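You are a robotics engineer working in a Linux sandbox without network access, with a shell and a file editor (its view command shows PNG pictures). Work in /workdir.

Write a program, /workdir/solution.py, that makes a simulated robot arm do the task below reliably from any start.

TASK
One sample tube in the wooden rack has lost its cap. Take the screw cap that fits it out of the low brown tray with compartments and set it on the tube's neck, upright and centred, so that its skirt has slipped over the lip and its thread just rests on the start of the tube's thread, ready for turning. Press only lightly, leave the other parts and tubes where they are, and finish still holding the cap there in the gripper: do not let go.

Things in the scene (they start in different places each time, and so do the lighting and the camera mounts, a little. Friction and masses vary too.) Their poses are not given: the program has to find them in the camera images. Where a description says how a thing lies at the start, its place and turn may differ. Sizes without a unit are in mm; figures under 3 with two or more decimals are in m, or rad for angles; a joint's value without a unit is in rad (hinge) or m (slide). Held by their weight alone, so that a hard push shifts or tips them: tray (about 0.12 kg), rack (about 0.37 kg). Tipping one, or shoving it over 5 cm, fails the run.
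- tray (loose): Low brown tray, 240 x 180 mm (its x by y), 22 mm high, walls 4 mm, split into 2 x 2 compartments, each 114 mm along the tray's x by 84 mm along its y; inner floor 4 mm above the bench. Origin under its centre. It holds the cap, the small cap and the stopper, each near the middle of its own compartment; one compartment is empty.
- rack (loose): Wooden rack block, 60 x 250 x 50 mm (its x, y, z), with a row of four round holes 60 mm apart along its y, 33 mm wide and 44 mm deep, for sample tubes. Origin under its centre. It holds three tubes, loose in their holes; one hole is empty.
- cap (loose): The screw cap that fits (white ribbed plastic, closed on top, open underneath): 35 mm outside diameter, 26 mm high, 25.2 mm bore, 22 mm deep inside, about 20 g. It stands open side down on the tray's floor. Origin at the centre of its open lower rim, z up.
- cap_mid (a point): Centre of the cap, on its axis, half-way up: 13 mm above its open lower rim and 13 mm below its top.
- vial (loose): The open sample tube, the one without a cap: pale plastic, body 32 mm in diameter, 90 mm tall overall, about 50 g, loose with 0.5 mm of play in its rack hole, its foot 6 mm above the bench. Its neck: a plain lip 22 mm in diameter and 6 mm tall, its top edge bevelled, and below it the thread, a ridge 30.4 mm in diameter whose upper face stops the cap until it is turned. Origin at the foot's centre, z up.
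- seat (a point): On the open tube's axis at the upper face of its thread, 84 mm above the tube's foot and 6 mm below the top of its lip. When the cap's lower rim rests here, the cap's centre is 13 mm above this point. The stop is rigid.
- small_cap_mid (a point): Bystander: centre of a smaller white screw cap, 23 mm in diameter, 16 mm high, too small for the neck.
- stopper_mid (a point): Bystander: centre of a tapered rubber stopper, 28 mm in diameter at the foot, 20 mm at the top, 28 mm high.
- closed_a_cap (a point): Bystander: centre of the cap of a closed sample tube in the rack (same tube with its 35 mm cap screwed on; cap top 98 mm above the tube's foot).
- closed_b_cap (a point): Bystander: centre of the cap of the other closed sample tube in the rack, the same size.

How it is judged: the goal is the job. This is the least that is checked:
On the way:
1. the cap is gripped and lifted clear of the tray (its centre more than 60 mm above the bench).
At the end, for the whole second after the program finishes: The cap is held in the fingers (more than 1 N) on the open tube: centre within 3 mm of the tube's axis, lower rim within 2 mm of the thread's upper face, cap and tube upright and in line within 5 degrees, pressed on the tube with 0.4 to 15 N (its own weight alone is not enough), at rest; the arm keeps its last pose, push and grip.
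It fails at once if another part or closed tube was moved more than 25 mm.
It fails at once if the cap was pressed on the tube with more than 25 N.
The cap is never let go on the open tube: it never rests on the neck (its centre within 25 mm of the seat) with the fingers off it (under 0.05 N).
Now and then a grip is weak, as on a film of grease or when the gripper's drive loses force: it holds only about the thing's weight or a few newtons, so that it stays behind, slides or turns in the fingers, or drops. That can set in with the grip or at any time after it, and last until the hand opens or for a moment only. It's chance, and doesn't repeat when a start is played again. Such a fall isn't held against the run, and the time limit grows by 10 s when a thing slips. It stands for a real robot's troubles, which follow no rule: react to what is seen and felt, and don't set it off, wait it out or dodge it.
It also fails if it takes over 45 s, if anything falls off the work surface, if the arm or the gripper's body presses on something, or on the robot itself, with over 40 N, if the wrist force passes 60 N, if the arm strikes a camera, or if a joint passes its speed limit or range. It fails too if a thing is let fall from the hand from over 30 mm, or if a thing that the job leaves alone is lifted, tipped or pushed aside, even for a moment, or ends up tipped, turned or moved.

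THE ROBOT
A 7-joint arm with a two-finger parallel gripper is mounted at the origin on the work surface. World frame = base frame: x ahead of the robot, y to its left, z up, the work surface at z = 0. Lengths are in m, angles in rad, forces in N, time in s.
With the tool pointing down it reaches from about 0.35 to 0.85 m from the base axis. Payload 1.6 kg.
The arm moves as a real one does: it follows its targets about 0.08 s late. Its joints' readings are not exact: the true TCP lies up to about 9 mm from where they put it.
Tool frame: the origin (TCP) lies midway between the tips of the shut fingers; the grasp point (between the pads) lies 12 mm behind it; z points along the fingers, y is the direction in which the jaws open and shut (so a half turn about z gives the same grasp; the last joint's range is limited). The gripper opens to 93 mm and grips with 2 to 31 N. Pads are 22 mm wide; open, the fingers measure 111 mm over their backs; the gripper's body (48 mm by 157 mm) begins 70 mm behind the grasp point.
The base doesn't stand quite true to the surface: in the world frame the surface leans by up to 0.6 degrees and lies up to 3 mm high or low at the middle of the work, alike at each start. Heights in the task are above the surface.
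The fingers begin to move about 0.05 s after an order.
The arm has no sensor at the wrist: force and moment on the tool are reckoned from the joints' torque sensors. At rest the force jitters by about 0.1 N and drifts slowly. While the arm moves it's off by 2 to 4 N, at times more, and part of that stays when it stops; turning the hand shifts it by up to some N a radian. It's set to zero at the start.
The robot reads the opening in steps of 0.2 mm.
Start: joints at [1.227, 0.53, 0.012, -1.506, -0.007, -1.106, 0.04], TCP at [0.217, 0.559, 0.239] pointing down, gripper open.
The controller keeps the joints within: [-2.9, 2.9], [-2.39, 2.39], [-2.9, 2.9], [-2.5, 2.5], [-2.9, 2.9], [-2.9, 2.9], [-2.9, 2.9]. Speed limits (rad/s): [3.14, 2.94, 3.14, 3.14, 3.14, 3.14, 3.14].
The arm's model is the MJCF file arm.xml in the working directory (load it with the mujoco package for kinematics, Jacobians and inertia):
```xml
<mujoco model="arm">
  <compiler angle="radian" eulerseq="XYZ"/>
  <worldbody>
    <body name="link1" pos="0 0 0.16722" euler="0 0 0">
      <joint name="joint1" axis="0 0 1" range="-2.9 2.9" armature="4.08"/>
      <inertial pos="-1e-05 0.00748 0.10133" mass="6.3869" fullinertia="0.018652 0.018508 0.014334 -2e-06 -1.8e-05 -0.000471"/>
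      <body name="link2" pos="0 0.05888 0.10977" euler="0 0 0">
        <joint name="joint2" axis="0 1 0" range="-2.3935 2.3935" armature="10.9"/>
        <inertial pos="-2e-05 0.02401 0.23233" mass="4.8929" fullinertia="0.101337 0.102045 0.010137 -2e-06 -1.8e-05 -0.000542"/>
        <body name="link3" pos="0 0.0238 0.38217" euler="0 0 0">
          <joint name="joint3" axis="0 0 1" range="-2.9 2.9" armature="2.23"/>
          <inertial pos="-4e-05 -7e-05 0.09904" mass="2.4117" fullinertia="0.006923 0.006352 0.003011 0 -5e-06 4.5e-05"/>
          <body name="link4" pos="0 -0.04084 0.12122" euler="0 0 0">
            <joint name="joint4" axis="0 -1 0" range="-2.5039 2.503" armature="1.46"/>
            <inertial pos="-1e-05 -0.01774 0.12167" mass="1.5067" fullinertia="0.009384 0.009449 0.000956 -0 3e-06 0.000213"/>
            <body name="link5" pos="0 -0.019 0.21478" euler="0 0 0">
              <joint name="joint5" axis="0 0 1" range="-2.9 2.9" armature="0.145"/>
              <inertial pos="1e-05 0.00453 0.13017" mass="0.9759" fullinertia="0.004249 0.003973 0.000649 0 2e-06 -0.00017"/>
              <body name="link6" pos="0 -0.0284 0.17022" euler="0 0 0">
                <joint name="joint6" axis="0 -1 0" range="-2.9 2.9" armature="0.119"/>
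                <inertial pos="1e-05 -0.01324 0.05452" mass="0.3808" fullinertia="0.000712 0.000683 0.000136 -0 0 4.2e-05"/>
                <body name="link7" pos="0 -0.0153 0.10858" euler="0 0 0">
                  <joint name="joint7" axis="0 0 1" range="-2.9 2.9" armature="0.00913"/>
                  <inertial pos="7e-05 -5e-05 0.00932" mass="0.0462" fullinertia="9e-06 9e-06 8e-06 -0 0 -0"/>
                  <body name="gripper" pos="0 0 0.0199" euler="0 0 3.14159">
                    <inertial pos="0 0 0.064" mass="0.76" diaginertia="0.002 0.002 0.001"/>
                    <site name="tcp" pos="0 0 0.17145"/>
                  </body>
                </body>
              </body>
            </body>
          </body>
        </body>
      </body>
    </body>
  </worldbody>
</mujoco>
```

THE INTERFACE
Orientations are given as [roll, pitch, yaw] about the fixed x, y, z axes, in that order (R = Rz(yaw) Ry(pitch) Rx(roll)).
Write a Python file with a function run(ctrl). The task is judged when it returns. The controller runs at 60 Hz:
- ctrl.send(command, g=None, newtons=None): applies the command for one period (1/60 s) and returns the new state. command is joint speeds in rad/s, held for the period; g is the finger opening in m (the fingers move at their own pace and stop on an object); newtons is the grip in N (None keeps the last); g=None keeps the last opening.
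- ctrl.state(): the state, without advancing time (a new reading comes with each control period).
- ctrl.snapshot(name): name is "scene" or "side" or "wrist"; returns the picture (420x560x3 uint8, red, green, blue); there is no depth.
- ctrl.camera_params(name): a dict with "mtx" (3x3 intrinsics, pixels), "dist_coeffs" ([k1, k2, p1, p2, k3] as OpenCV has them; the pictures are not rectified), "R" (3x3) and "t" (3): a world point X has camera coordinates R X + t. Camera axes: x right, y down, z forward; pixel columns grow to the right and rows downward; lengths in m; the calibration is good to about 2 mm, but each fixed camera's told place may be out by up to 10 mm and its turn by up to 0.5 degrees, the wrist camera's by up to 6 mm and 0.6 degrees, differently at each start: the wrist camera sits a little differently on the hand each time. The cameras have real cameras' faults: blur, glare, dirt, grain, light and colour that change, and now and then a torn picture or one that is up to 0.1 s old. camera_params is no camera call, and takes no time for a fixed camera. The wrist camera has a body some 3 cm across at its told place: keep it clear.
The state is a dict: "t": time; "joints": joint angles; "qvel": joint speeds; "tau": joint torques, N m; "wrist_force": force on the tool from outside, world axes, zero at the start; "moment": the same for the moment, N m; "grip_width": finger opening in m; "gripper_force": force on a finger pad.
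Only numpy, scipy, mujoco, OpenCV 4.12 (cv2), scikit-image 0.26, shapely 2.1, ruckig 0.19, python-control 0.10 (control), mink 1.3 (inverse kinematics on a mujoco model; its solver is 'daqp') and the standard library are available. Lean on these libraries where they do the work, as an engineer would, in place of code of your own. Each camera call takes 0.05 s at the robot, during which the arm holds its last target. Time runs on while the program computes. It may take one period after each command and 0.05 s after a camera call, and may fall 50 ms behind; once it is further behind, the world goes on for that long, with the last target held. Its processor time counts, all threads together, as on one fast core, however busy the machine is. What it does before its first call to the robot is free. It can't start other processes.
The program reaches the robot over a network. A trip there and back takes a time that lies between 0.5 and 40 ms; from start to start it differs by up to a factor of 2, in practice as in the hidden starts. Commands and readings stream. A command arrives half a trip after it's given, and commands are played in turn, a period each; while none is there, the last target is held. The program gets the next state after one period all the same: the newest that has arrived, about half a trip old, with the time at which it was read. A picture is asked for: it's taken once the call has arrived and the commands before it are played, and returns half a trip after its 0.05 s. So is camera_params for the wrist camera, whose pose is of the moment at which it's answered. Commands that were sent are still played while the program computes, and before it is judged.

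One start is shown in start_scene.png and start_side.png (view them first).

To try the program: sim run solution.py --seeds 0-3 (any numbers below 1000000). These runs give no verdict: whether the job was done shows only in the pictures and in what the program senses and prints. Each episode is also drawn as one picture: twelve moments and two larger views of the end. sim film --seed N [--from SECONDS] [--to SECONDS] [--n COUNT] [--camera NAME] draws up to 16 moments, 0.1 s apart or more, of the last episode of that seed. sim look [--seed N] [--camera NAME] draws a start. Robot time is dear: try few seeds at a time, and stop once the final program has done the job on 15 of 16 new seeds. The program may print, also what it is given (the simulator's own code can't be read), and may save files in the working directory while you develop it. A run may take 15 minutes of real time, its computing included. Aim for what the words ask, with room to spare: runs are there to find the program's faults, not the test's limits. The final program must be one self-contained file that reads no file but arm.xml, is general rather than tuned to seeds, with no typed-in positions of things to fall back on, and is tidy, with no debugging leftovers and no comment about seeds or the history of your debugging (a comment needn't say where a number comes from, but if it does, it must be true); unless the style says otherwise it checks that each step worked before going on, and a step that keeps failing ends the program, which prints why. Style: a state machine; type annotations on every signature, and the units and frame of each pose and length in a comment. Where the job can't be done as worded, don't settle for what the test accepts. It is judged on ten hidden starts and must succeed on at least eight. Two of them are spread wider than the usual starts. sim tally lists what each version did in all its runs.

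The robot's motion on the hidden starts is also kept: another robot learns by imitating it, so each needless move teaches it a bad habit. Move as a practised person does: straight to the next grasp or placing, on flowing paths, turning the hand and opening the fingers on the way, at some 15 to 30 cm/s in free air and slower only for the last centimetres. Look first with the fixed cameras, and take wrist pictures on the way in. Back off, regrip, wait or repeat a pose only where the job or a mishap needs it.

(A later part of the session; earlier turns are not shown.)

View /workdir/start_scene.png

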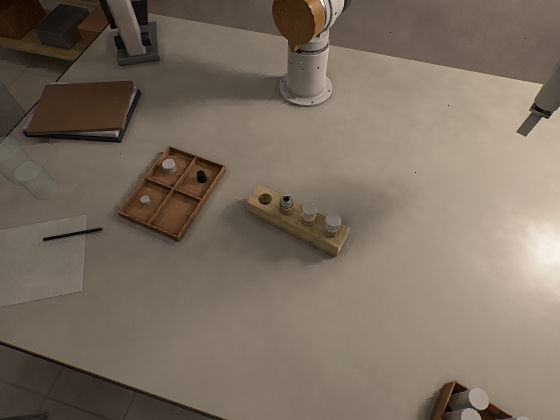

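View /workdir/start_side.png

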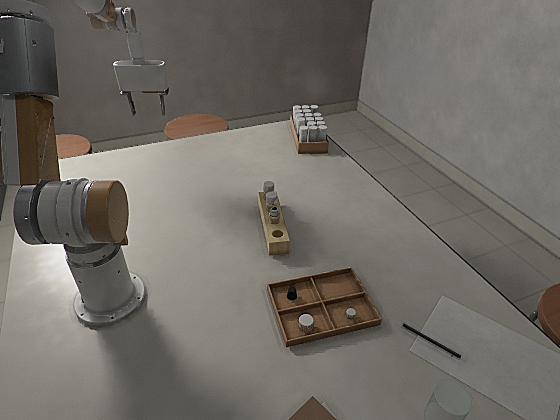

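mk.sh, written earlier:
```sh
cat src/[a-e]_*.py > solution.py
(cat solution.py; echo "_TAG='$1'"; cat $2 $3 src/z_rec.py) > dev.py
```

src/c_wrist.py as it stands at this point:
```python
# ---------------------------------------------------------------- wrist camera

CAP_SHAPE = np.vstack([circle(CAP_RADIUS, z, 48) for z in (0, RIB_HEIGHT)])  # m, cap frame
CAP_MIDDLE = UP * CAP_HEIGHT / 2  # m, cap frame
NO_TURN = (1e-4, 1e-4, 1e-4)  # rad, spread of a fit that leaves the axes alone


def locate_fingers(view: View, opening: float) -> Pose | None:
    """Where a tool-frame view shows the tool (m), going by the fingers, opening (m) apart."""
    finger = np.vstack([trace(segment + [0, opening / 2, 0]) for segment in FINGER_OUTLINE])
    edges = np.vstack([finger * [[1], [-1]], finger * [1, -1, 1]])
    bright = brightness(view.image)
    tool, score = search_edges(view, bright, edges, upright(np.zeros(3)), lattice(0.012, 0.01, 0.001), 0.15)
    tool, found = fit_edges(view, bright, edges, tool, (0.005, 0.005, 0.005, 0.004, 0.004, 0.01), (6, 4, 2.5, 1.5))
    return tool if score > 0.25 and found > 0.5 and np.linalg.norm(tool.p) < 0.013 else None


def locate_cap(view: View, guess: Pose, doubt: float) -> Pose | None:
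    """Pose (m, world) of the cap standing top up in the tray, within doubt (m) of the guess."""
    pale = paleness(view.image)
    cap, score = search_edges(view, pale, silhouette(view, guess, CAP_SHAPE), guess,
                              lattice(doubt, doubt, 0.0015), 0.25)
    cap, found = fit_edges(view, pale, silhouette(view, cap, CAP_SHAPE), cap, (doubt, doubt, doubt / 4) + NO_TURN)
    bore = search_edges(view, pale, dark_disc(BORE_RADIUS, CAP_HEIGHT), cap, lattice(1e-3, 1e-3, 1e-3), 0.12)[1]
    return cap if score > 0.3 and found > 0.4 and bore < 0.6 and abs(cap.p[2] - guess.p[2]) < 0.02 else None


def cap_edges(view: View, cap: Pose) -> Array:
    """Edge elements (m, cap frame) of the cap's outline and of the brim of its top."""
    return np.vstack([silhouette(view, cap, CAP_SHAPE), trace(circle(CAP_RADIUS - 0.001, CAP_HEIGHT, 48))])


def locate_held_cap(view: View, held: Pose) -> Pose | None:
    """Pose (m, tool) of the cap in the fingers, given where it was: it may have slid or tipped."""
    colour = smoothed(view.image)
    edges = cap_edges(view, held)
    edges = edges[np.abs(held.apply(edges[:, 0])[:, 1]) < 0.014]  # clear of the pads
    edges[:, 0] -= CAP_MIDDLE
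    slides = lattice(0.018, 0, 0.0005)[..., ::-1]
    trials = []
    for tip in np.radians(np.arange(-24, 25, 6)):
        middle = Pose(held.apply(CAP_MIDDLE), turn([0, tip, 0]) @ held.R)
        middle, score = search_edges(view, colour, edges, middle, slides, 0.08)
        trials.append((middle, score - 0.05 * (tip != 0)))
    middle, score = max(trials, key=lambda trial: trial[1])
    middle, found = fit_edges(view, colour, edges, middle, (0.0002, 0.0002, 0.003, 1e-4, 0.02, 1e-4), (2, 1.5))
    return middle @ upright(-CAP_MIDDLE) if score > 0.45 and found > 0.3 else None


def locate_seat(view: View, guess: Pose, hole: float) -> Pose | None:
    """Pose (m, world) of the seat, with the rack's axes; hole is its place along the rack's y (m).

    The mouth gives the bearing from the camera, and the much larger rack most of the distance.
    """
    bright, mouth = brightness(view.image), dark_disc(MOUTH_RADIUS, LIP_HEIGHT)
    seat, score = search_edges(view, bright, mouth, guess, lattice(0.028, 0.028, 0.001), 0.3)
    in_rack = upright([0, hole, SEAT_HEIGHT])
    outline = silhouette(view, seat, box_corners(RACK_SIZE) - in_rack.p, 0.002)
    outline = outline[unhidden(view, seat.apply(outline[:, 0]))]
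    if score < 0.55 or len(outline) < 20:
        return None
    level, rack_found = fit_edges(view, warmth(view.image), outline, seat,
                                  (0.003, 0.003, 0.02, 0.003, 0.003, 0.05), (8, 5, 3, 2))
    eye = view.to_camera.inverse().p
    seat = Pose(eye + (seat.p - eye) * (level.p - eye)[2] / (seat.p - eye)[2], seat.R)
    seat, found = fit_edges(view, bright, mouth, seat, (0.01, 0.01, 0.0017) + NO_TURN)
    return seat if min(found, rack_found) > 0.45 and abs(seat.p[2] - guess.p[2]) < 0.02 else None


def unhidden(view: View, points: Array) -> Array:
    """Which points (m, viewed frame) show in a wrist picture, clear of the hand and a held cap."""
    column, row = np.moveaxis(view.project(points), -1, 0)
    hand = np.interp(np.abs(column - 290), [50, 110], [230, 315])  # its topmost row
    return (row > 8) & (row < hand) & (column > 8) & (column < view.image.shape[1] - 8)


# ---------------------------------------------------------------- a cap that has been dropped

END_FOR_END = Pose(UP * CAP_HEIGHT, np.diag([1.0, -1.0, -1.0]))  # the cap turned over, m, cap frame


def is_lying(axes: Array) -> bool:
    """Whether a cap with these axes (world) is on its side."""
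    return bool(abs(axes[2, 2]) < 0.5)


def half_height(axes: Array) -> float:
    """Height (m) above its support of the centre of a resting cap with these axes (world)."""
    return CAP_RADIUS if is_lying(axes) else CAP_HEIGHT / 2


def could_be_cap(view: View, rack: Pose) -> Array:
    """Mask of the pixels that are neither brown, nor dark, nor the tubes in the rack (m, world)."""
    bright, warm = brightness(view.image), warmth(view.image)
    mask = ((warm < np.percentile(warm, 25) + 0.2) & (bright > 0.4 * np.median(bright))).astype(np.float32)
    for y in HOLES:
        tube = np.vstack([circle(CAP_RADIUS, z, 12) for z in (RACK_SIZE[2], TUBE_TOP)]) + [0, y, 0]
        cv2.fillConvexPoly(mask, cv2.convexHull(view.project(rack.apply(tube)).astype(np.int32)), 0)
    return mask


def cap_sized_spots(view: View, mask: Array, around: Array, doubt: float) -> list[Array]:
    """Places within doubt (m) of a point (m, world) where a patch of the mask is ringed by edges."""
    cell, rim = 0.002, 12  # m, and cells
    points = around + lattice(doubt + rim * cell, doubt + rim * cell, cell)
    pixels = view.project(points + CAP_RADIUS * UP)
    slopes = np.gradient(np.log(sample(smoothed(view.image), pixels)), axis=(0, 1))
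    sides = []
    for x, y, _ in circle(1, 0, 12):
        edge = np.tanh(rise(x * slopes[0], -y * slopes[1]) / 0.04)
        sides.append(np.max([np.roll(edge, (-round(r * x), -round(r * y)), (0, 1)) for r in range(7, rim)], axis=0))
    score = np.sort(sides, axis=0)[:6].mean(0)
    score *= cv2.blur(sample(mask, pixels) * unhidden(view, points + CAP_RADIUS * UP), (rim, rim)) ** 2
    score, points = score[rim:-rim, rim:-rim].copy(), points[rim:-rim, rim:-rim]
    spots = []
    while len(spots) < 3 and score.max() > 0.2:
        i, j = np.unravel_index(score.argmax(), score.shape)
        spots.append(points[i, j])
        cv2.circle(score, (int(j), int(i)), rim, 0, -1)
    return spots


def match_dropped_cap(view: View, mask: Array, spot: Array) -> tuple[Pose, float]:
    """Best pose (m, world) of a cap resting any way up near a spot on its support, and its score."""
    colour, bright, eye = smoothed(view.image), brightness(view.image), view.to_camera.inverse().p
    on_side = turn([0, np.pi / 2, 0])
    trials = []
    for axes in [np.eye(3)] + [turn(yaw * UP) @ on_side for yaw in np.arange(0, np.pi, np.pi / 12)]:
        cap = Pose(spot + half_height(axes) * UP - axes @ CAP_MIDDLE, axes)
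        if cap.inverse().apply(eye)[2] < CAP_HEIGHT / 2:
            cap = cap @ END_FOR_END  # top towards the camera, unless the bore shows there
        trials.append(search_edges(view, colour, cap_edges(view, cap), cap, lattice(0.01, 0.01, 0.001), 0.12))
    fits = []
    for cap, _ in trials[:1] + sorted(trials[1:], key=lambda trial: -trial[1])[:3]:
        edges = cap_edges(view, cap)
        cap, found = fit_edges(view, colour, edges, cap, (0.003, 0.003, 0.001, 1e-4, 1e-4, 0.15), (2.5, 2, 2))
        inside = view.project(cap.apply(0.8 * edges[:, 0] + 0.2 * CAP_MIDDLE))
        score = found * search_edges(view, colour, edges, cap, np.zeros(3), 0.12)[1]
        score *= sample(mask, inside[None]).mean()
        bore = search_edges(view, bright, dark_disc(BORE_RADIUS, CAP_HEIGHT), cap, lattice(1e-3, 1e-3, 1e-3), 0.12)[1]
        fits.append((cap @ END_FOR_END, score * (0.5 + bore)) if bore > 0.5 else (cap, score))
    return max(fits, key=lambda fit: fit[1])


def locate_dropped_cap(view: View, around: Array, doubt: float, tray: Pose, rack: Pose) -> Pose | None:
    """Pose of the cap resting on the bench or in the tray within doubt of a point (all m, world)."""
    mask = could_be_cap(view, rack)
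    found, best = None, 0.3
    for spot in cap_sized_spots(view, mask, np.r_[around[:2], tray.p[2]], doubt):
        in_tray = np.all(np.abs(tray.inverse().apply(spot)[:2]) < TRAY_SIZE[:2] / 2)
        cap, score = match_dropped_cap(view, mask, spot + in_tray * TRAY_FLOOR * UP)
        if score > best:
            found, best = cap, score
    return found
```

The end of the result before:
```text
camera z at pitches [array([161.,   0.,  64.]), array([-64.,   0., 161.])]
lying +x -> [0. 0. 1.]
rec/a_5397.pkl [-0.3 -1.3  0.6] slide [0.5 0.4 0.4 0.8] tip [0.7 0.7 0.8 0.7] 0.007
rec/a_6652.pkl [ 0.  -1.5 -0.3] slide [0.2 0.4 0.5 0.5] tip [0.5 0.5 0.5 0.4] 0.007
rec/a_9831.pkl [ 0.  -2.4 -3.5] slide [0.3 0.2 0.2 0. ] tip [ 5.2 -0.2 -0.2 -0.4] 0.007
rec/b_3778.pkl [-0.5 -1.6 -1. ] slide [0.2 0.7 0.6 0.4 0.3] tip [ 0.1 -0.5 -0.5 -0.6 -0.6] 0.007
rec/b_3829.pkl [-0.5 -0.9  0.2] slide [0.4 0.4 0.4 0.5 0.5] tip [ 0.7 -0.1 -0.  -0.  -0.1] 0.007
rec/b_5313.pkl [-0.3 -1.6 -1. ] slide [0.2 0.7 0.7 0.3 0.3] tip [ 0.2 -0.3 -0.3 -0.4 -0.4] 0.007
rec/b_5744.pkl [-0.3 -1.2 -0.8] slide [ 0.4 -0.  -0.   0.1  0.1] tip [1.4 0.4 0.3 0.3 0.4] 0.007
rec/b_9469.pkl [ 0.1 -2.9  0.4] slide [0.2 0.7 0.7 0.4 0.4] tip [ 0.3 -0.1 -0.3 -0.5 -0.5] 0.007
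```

```bash
cd /workdir; sed -i 's/score - 0.05 \* (tip != 0)/score - 0.07 * (tip != 0)/' src/c_wrist.py; sh mk.sh e src/y_trace.py src/x_drop.py; sim run dev.py --seeds 12,13,14,17 | grep -v '^       cap '
```

```text
seed 12: ran (35.18 s, 1.12 s of it while the program computed)
  peaks (forces smoothed over 0.04 s; joint_speed as a share of its limit): {'wrist_N': 16.26, 'joint_speed': 0.71}
  printed:
       drop after 1.00
    6.3 s, CARRY: the cap slipped out of the fingers
      6.3 FIND_CAP
         match [603.9 -60.8  12.5] [ 0. -0. -1.] 1.22
         match [580.1 -77.1  17.5] [-0.7  0.7  0. ] 0.41
         match [ 379.1 -151.1   12.5] [0. 0. 1.] 0.14
         match [604.  -60.8  12.5] [ 0. -0. -1.] 1.18
         match [580.2 -76.7  17.1] [-0.7  0.7  0. ] 0.36
         match [590.4 -64.9  16.9] [ 0.7 -0.7  0. ] 0.35
      7.8 APPROACH_DROPPED
         match [602.6 -60.3  12.4] [ 0. -0. -1.] 0.91
         match [588.5 -63.5  17.2] [-0.7  0.7 -0. ] 0.27
         match [602.6 -41.1  17.4] [ 1. -0.  0.] 0.20
         match [602.5 -60.3  12.3] [ 0. -0. -1.] 0.89
         match [604.9 -43.4  16.7] [ 1.  -0.2 -0. ] 0.22
         match [614.  -56.8  17.7] [ 0.7  0.7 -0. ] 0.27
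      11.2 TURN_OVER
      23.7 APPROACH_DROPPED
         match [465.7   2.   12.9] [-0.  0.  1.] 0.61
         match [461.3  19.1  17.2] [-1.  0.  0.] 0.19
         match [443.7  -9.   16.4] [-0.5  0.9 -0. ] 0.28
         match [465.6   1.7  12.8] [-0.  0.  1.] 0.68
         match [445.1  -8.   17.2] [-0.5  0.9  0. ] 0.30
         match [466.   20.1  17.2] [-1.   0.2  0. ] 0.21
       seat [629.9 270.9  97. ] 1.00 0.99 0.85
       seat [629.8 270.9  96.8] 0.99 0.99 0.85
       held_cap [ 0.1 -0.1  6.3] 0.72 0.74 0.71 0.61
       held_cap [-0.  -0.1  6.3] 0.67 0.66 0.65 0.62
    The cap is on the tube: rim -3.6 mm from the thread, 0.2 mm off the axis, pressed with 7.2 N, gripped with 25 N.
       end 32.4 s; Fz after [7.5 7.4 7.4 7.5 7.4 7.4 7.4 7.4]
    rec e_2397
seed 13: stopped at 45.00 s: out of time (45.0 s, 1.34 s of it while the program computed)
  peaks (forces smoothed over 0.04 s; joint_speed as a share of its limit): {'wrist_N': 14.73, 'joint_speed': 0.7}
  printed:
       drop after 0.60
    5.6 s, CARRY: the cap slipped out of the fingers
      5.6 FIND_CAP
         match [531.8 -70.3  18.6] [ 0.  0. -1.] 1.04
         match [ 603.4 -162.    21.8] [ 1. -0. -0.] 0.15
         match [388.7 113.9  18.7] [ 0. -1.  0.] 0.21
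         match [531.8 -70.3  18.7] [ 0.  0. -1.] 1.05
         match [ 604.9 -162.    22.3] [-0.8  0.7 -0. ] 0.17
         match [390.1 113.9  18.7] [ 0. -1.  0.] 0.21
      7.1 APPROACH_DROPPED
         match [531.  -69.4  18.6] [-0.  0. -1.] 1.09
         match [531.2 -69.3  18.9] [-0. -0. -1.] 1.05
      13.9 TURN_OVER
      27.2 APPROACH_DROPPED
         match [600.1 144.3  14.9] [-0.  0.  1.] 0.63
         match [592.4 156.5  17.9] [-1.  -0.2 -0. ] 0.20
         match [628.8 151.9  19.2] [-1.  -0.2 -0. ] 0.16
         match [600.4 144.4  14.9] [-0.  0.  1.] 0.66
         match [590.3 147.2  18.2] [-1.   0.2 -0. ] 0.19
         match [589.8 140.4  18.7] [-1.   0.2  0. ] 0.24
       seat [415.7 238.   95.3] 0.99 0.86 0.83
       seat [415.7 238.   95.5] 0.99 0.86 0.81
       held_cap [ 0.  -0.2  4.6] 0.72 0.68 0.68 0.67
       held_cap [ 0.1 -0.2  4.6] 0.72 0.68 0.67 0.67
       held_cap [ 0.1 -0.2  4.6] 0.71 0.67 0.67 0.68
    32.6 s, AIM: the cap is not firm in the fingers
      32.6 PUT_DOWN
      34.8 APPROACH_DROPPED
         match [601.5 144.8  14.6] [-0.  0.  1.] 0.56
         match [596.1 160.1  18.5] [-1.  -0.1 -0. ] 0.19
         match [570.9 145.5  17.8] [1.  0.3 0. ] 0.23
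         match [601.6 144.8  14.9] [0. 0. 1.] 0.60
         match [600.6 161.3  18.5] [-1.   0.2  0. ] 0.17
       seat [415.7 238.   95.3] 0.99 0.86 0.83
       seat [415.7 238.   95.5] 0.99 0.87 0.83
       held_cap [-0.  -0.2  4.4] 0.74 0.68 0.67 0.66
       held_cap [ 0.  -0.2  4.4] 0.74 0.68 0.66 0.66
       held_cap [-0.  -0.2  4.5] 0.74 0.68 0.67 0.67
    39.6 s, AIM: the cap is not firm in the fingers
      39.6 PUT_DOWN
      41.8 APPROACH_DROPPED
         match [602.7 145.1  14.6] [-0.  0.  1.] 0.61
         match [594.7 162.1  18.6] [-1.  -0.3  0. ] 0.19
         match [571.9 145.8  18.4] [1.  0.3 0. ] 0.24
         match [602.7 145.2  15.1] [-0.  0.  1.] 0.61
         match [599.2 160.3  18.9] [-1.  0.  0.] 0.18
seed 14: ran (35.38 s, 1.08 s of it while the program computed)
  peaks (forces smoothed over 0.04 s; joint_speed as a share of its limit): {'wrist_N': 7.39, 'joint_speed': 0.66}
  printed:
       drop after 1.64
    7.3 s, CARRY: the cap slipped out of the fingers
      7.3 FIND_CAP
         match [706.5  22.5  15.6] [ 0.  0. -1.] 0.95
         match [685.4   3.4  15.1] [ 0. -0. -1.] 0.40
         match [512.3 -14.4  19.6] [-0.  1. -0.] 0.30
         match [706.6  22.4  15.7] [ 0.  0. -1.] 0.88
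         match [691.9   0.3  19.9] [0.3 1.  0. ] 0.39
         match [404.8 185.   19.7] [ 0.9  0.3 -0. ] 0.23
      8.7 APPROACH_DROPPED
         match [705.6  21.3  14.8] [ 0. -0. -1.] 0.90
         match [675.7  20.2  20. ] [ 1.  -0.2  0. ] 0.29
         match [732.2  11.9  19.2] [-0.9  0.5 -0. ] 0.28
         match [705.3  21.8  14.7] [-0. -0. -1.] 0.91
         match [716.3  24.6  20.1] [-0.5  0.9  0. ] 0.26
         match [700.7  38.1  19.7] [1.  0.3 0. ] 0.21
      12.2 TURN_OVER
      24.5 APPROACH_DROPPED
         match [642.1  82.5  15.9] [0. 0. 1.] 0.63
         match [631.7  93.3  20.1] [0.5 0.9 0. ] 0.22
         match [642.   96.2  19.4] [-1.   0.3 -0. ] 0.21
         match [642.3  82.5  15.7] [0. 0. 1.] 0.58
         match [637.8  97.2  20. ] [-1. -0.  0.] 0.21
         match [613.8  73.2  19.6] [ 1. -0. -0.] 0.27
       seat [443.6 216.7  93.4] 0.99 0.93 0.92
       seat [443.6 216.7  93.6] 0.99 0.88 0.88
       held_cap [ 0.  -0.   5.8] 0.75 0.76 0.73 0.53
       held_cap [ 0.1 -0.   5.7] 0.71 0.70 0.71 0.60
    The cap is on the tube: rim -1.1 mm from the thread, 0.2 mm off the axis, pressed with 7.9 N, gripped with 25 N.
       end 32.6 s; Fz after [7.5 7.4 7.3 7.3 7.2 7.2 7.2 7.2]
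    rec e_2925
seed 17: stopped at 45.00 s: out of time (45.0 s, 1.6 s of it while the program computed)
  peaks (forces smoothed over 0.04 s; joint_speed as a share of its limit): {'wrist_N': 9.26, 'joint_speed': 0.59}
  printed:
       drop after 1.90
    7.7 s, CARRY: the grip slackened
      7.7 PUT_DOWN
    7.8 s, PUT_DOWN: the cap slipped out of the fingers
      7.8 FIND_CAP
         match [447.8 -13.7  18. ] [ 0.8 -0.5 -0. ] 0.43
         match [458.7 -30.3  18.4] [-0.7  0.8 -0. ] 0.43
         match [536.1 109.4  18.8] [ 0.4 -0.9  0. ] 0.24
         match [448.2 -14.3  18.1] [ 0.5  0.9 -0. ] 0.45
         match [459.2 -34.6  18.8] [ 1.  -0.3  0. ] 0.39
         match [558.8 -45.   18.4] [-0.4  0.9  0. ] 0.30
         match [444.7 -11.4  13.5] [ 0. -0.  1.] 0.44
         match [460.3 -30.4  18.1] [ 1.   0.2 -0. ] 0.38
         match [558.6 -45.2  18.2] [-0.4  0.9  0. ] 0.29
         match [445.1 -11.6  13.5] [ 0. -0.  1.] 0.42
         match [458.9 -30.4  18.4] [-0.6  0.8 -0. ] 0.44
         match [533.5 112.1  13.7] [ 0. -0.  1.] 0.17
      9.5 APPROACH_DROPPED
         match [458.  -29.4  18. ] [-0.7  0.7 -0. ] 0.29
         match [447.8 -14.5  18. ] [ 0.5  0.9 -0. ] 0.34
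         match [463.7 -15.2  17.7] [ 1. -0. -0.] 0.20
         match [459.8 -31.5  18.4] [-0.5  0.9 -0. ] 0.31
         match [447.8 -14.4  17.6] [ 0.5  0.9 -0. ] 0.34
         match [462.8 -15.1  17.8] [ 1. -0. -0.] 0.20
      12.9 TURN_OVER
      20.4 APPROACH_DROPPED
         match [679.7  57.4  12.9] [ 0. -0. -1.] 0.83
         match [677.5  61.6  13.1] [-0. -0. -1.] 0.48
         match [683.6  65.2  18.3] [-1.   0.3 -0. ] 0.30
         match [679.8  57.5  13. ] [ 0. -0. -1.] 0.81
         match [683.2  65.3  18.4] [-1.   0.3 -0. ] 0.31
         match [673.1  66.2  18.6] [0.9 0.5 0. ] 0.24
      24.0 TURN_OVER
      35.2 APPROACH_DROPPED
         match [680.   58.7  13.5] [-0.  0.  1.] 0.57
         match [682.8  73.4  18.4] [-0.9  0.5  0. ] 0.17
         match [650.1  66.9  18.3] [ 1.  0. -0.] 0.15
         match [680.   58.7  13.5] [-0.  0.  1.] 0.55
         match [684.4  75.9  18.3] [-0.9  0.5 -0. ] 0.15
         match [651.2  56.9  18.2] [ 1.   0.2 -0. ] 0.16
       seat [535.7  76.5  92.6] 0.99 1.00 0.79
       seat [535.8  76.5  92.9] 0.99 1.00 0.85
       held_cap [ 0.1 -0.1  5.6] 0.64 0.62 0.63 0.73
       held_cap [ 0.1 -0.   4.7] 0.72 0.72 0.67 0.64
       held_cap [ 0.1 -0.   4.7] 0.72 0.72 0.68 0.61
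       held_cap [ 0.1 -0.   4.7] 0.72 0.72 0.67 0.62
    The cap is on the tube: rim -1.1 mm from the thread, 0.2 mm off the axis, pressed with 6.5 N, gripped with 31 N.
seed 12 drawn, picture: /workdir/pics/film_33_12.png
seed 13 drawn, picture: /workdir/pics/film_33_13.png
seed 14 drawn, picture: /workdir/pics/film_33_14.png
seed 17 drawn, picture: /workdir/pics/film_33_17.png
4 run
```

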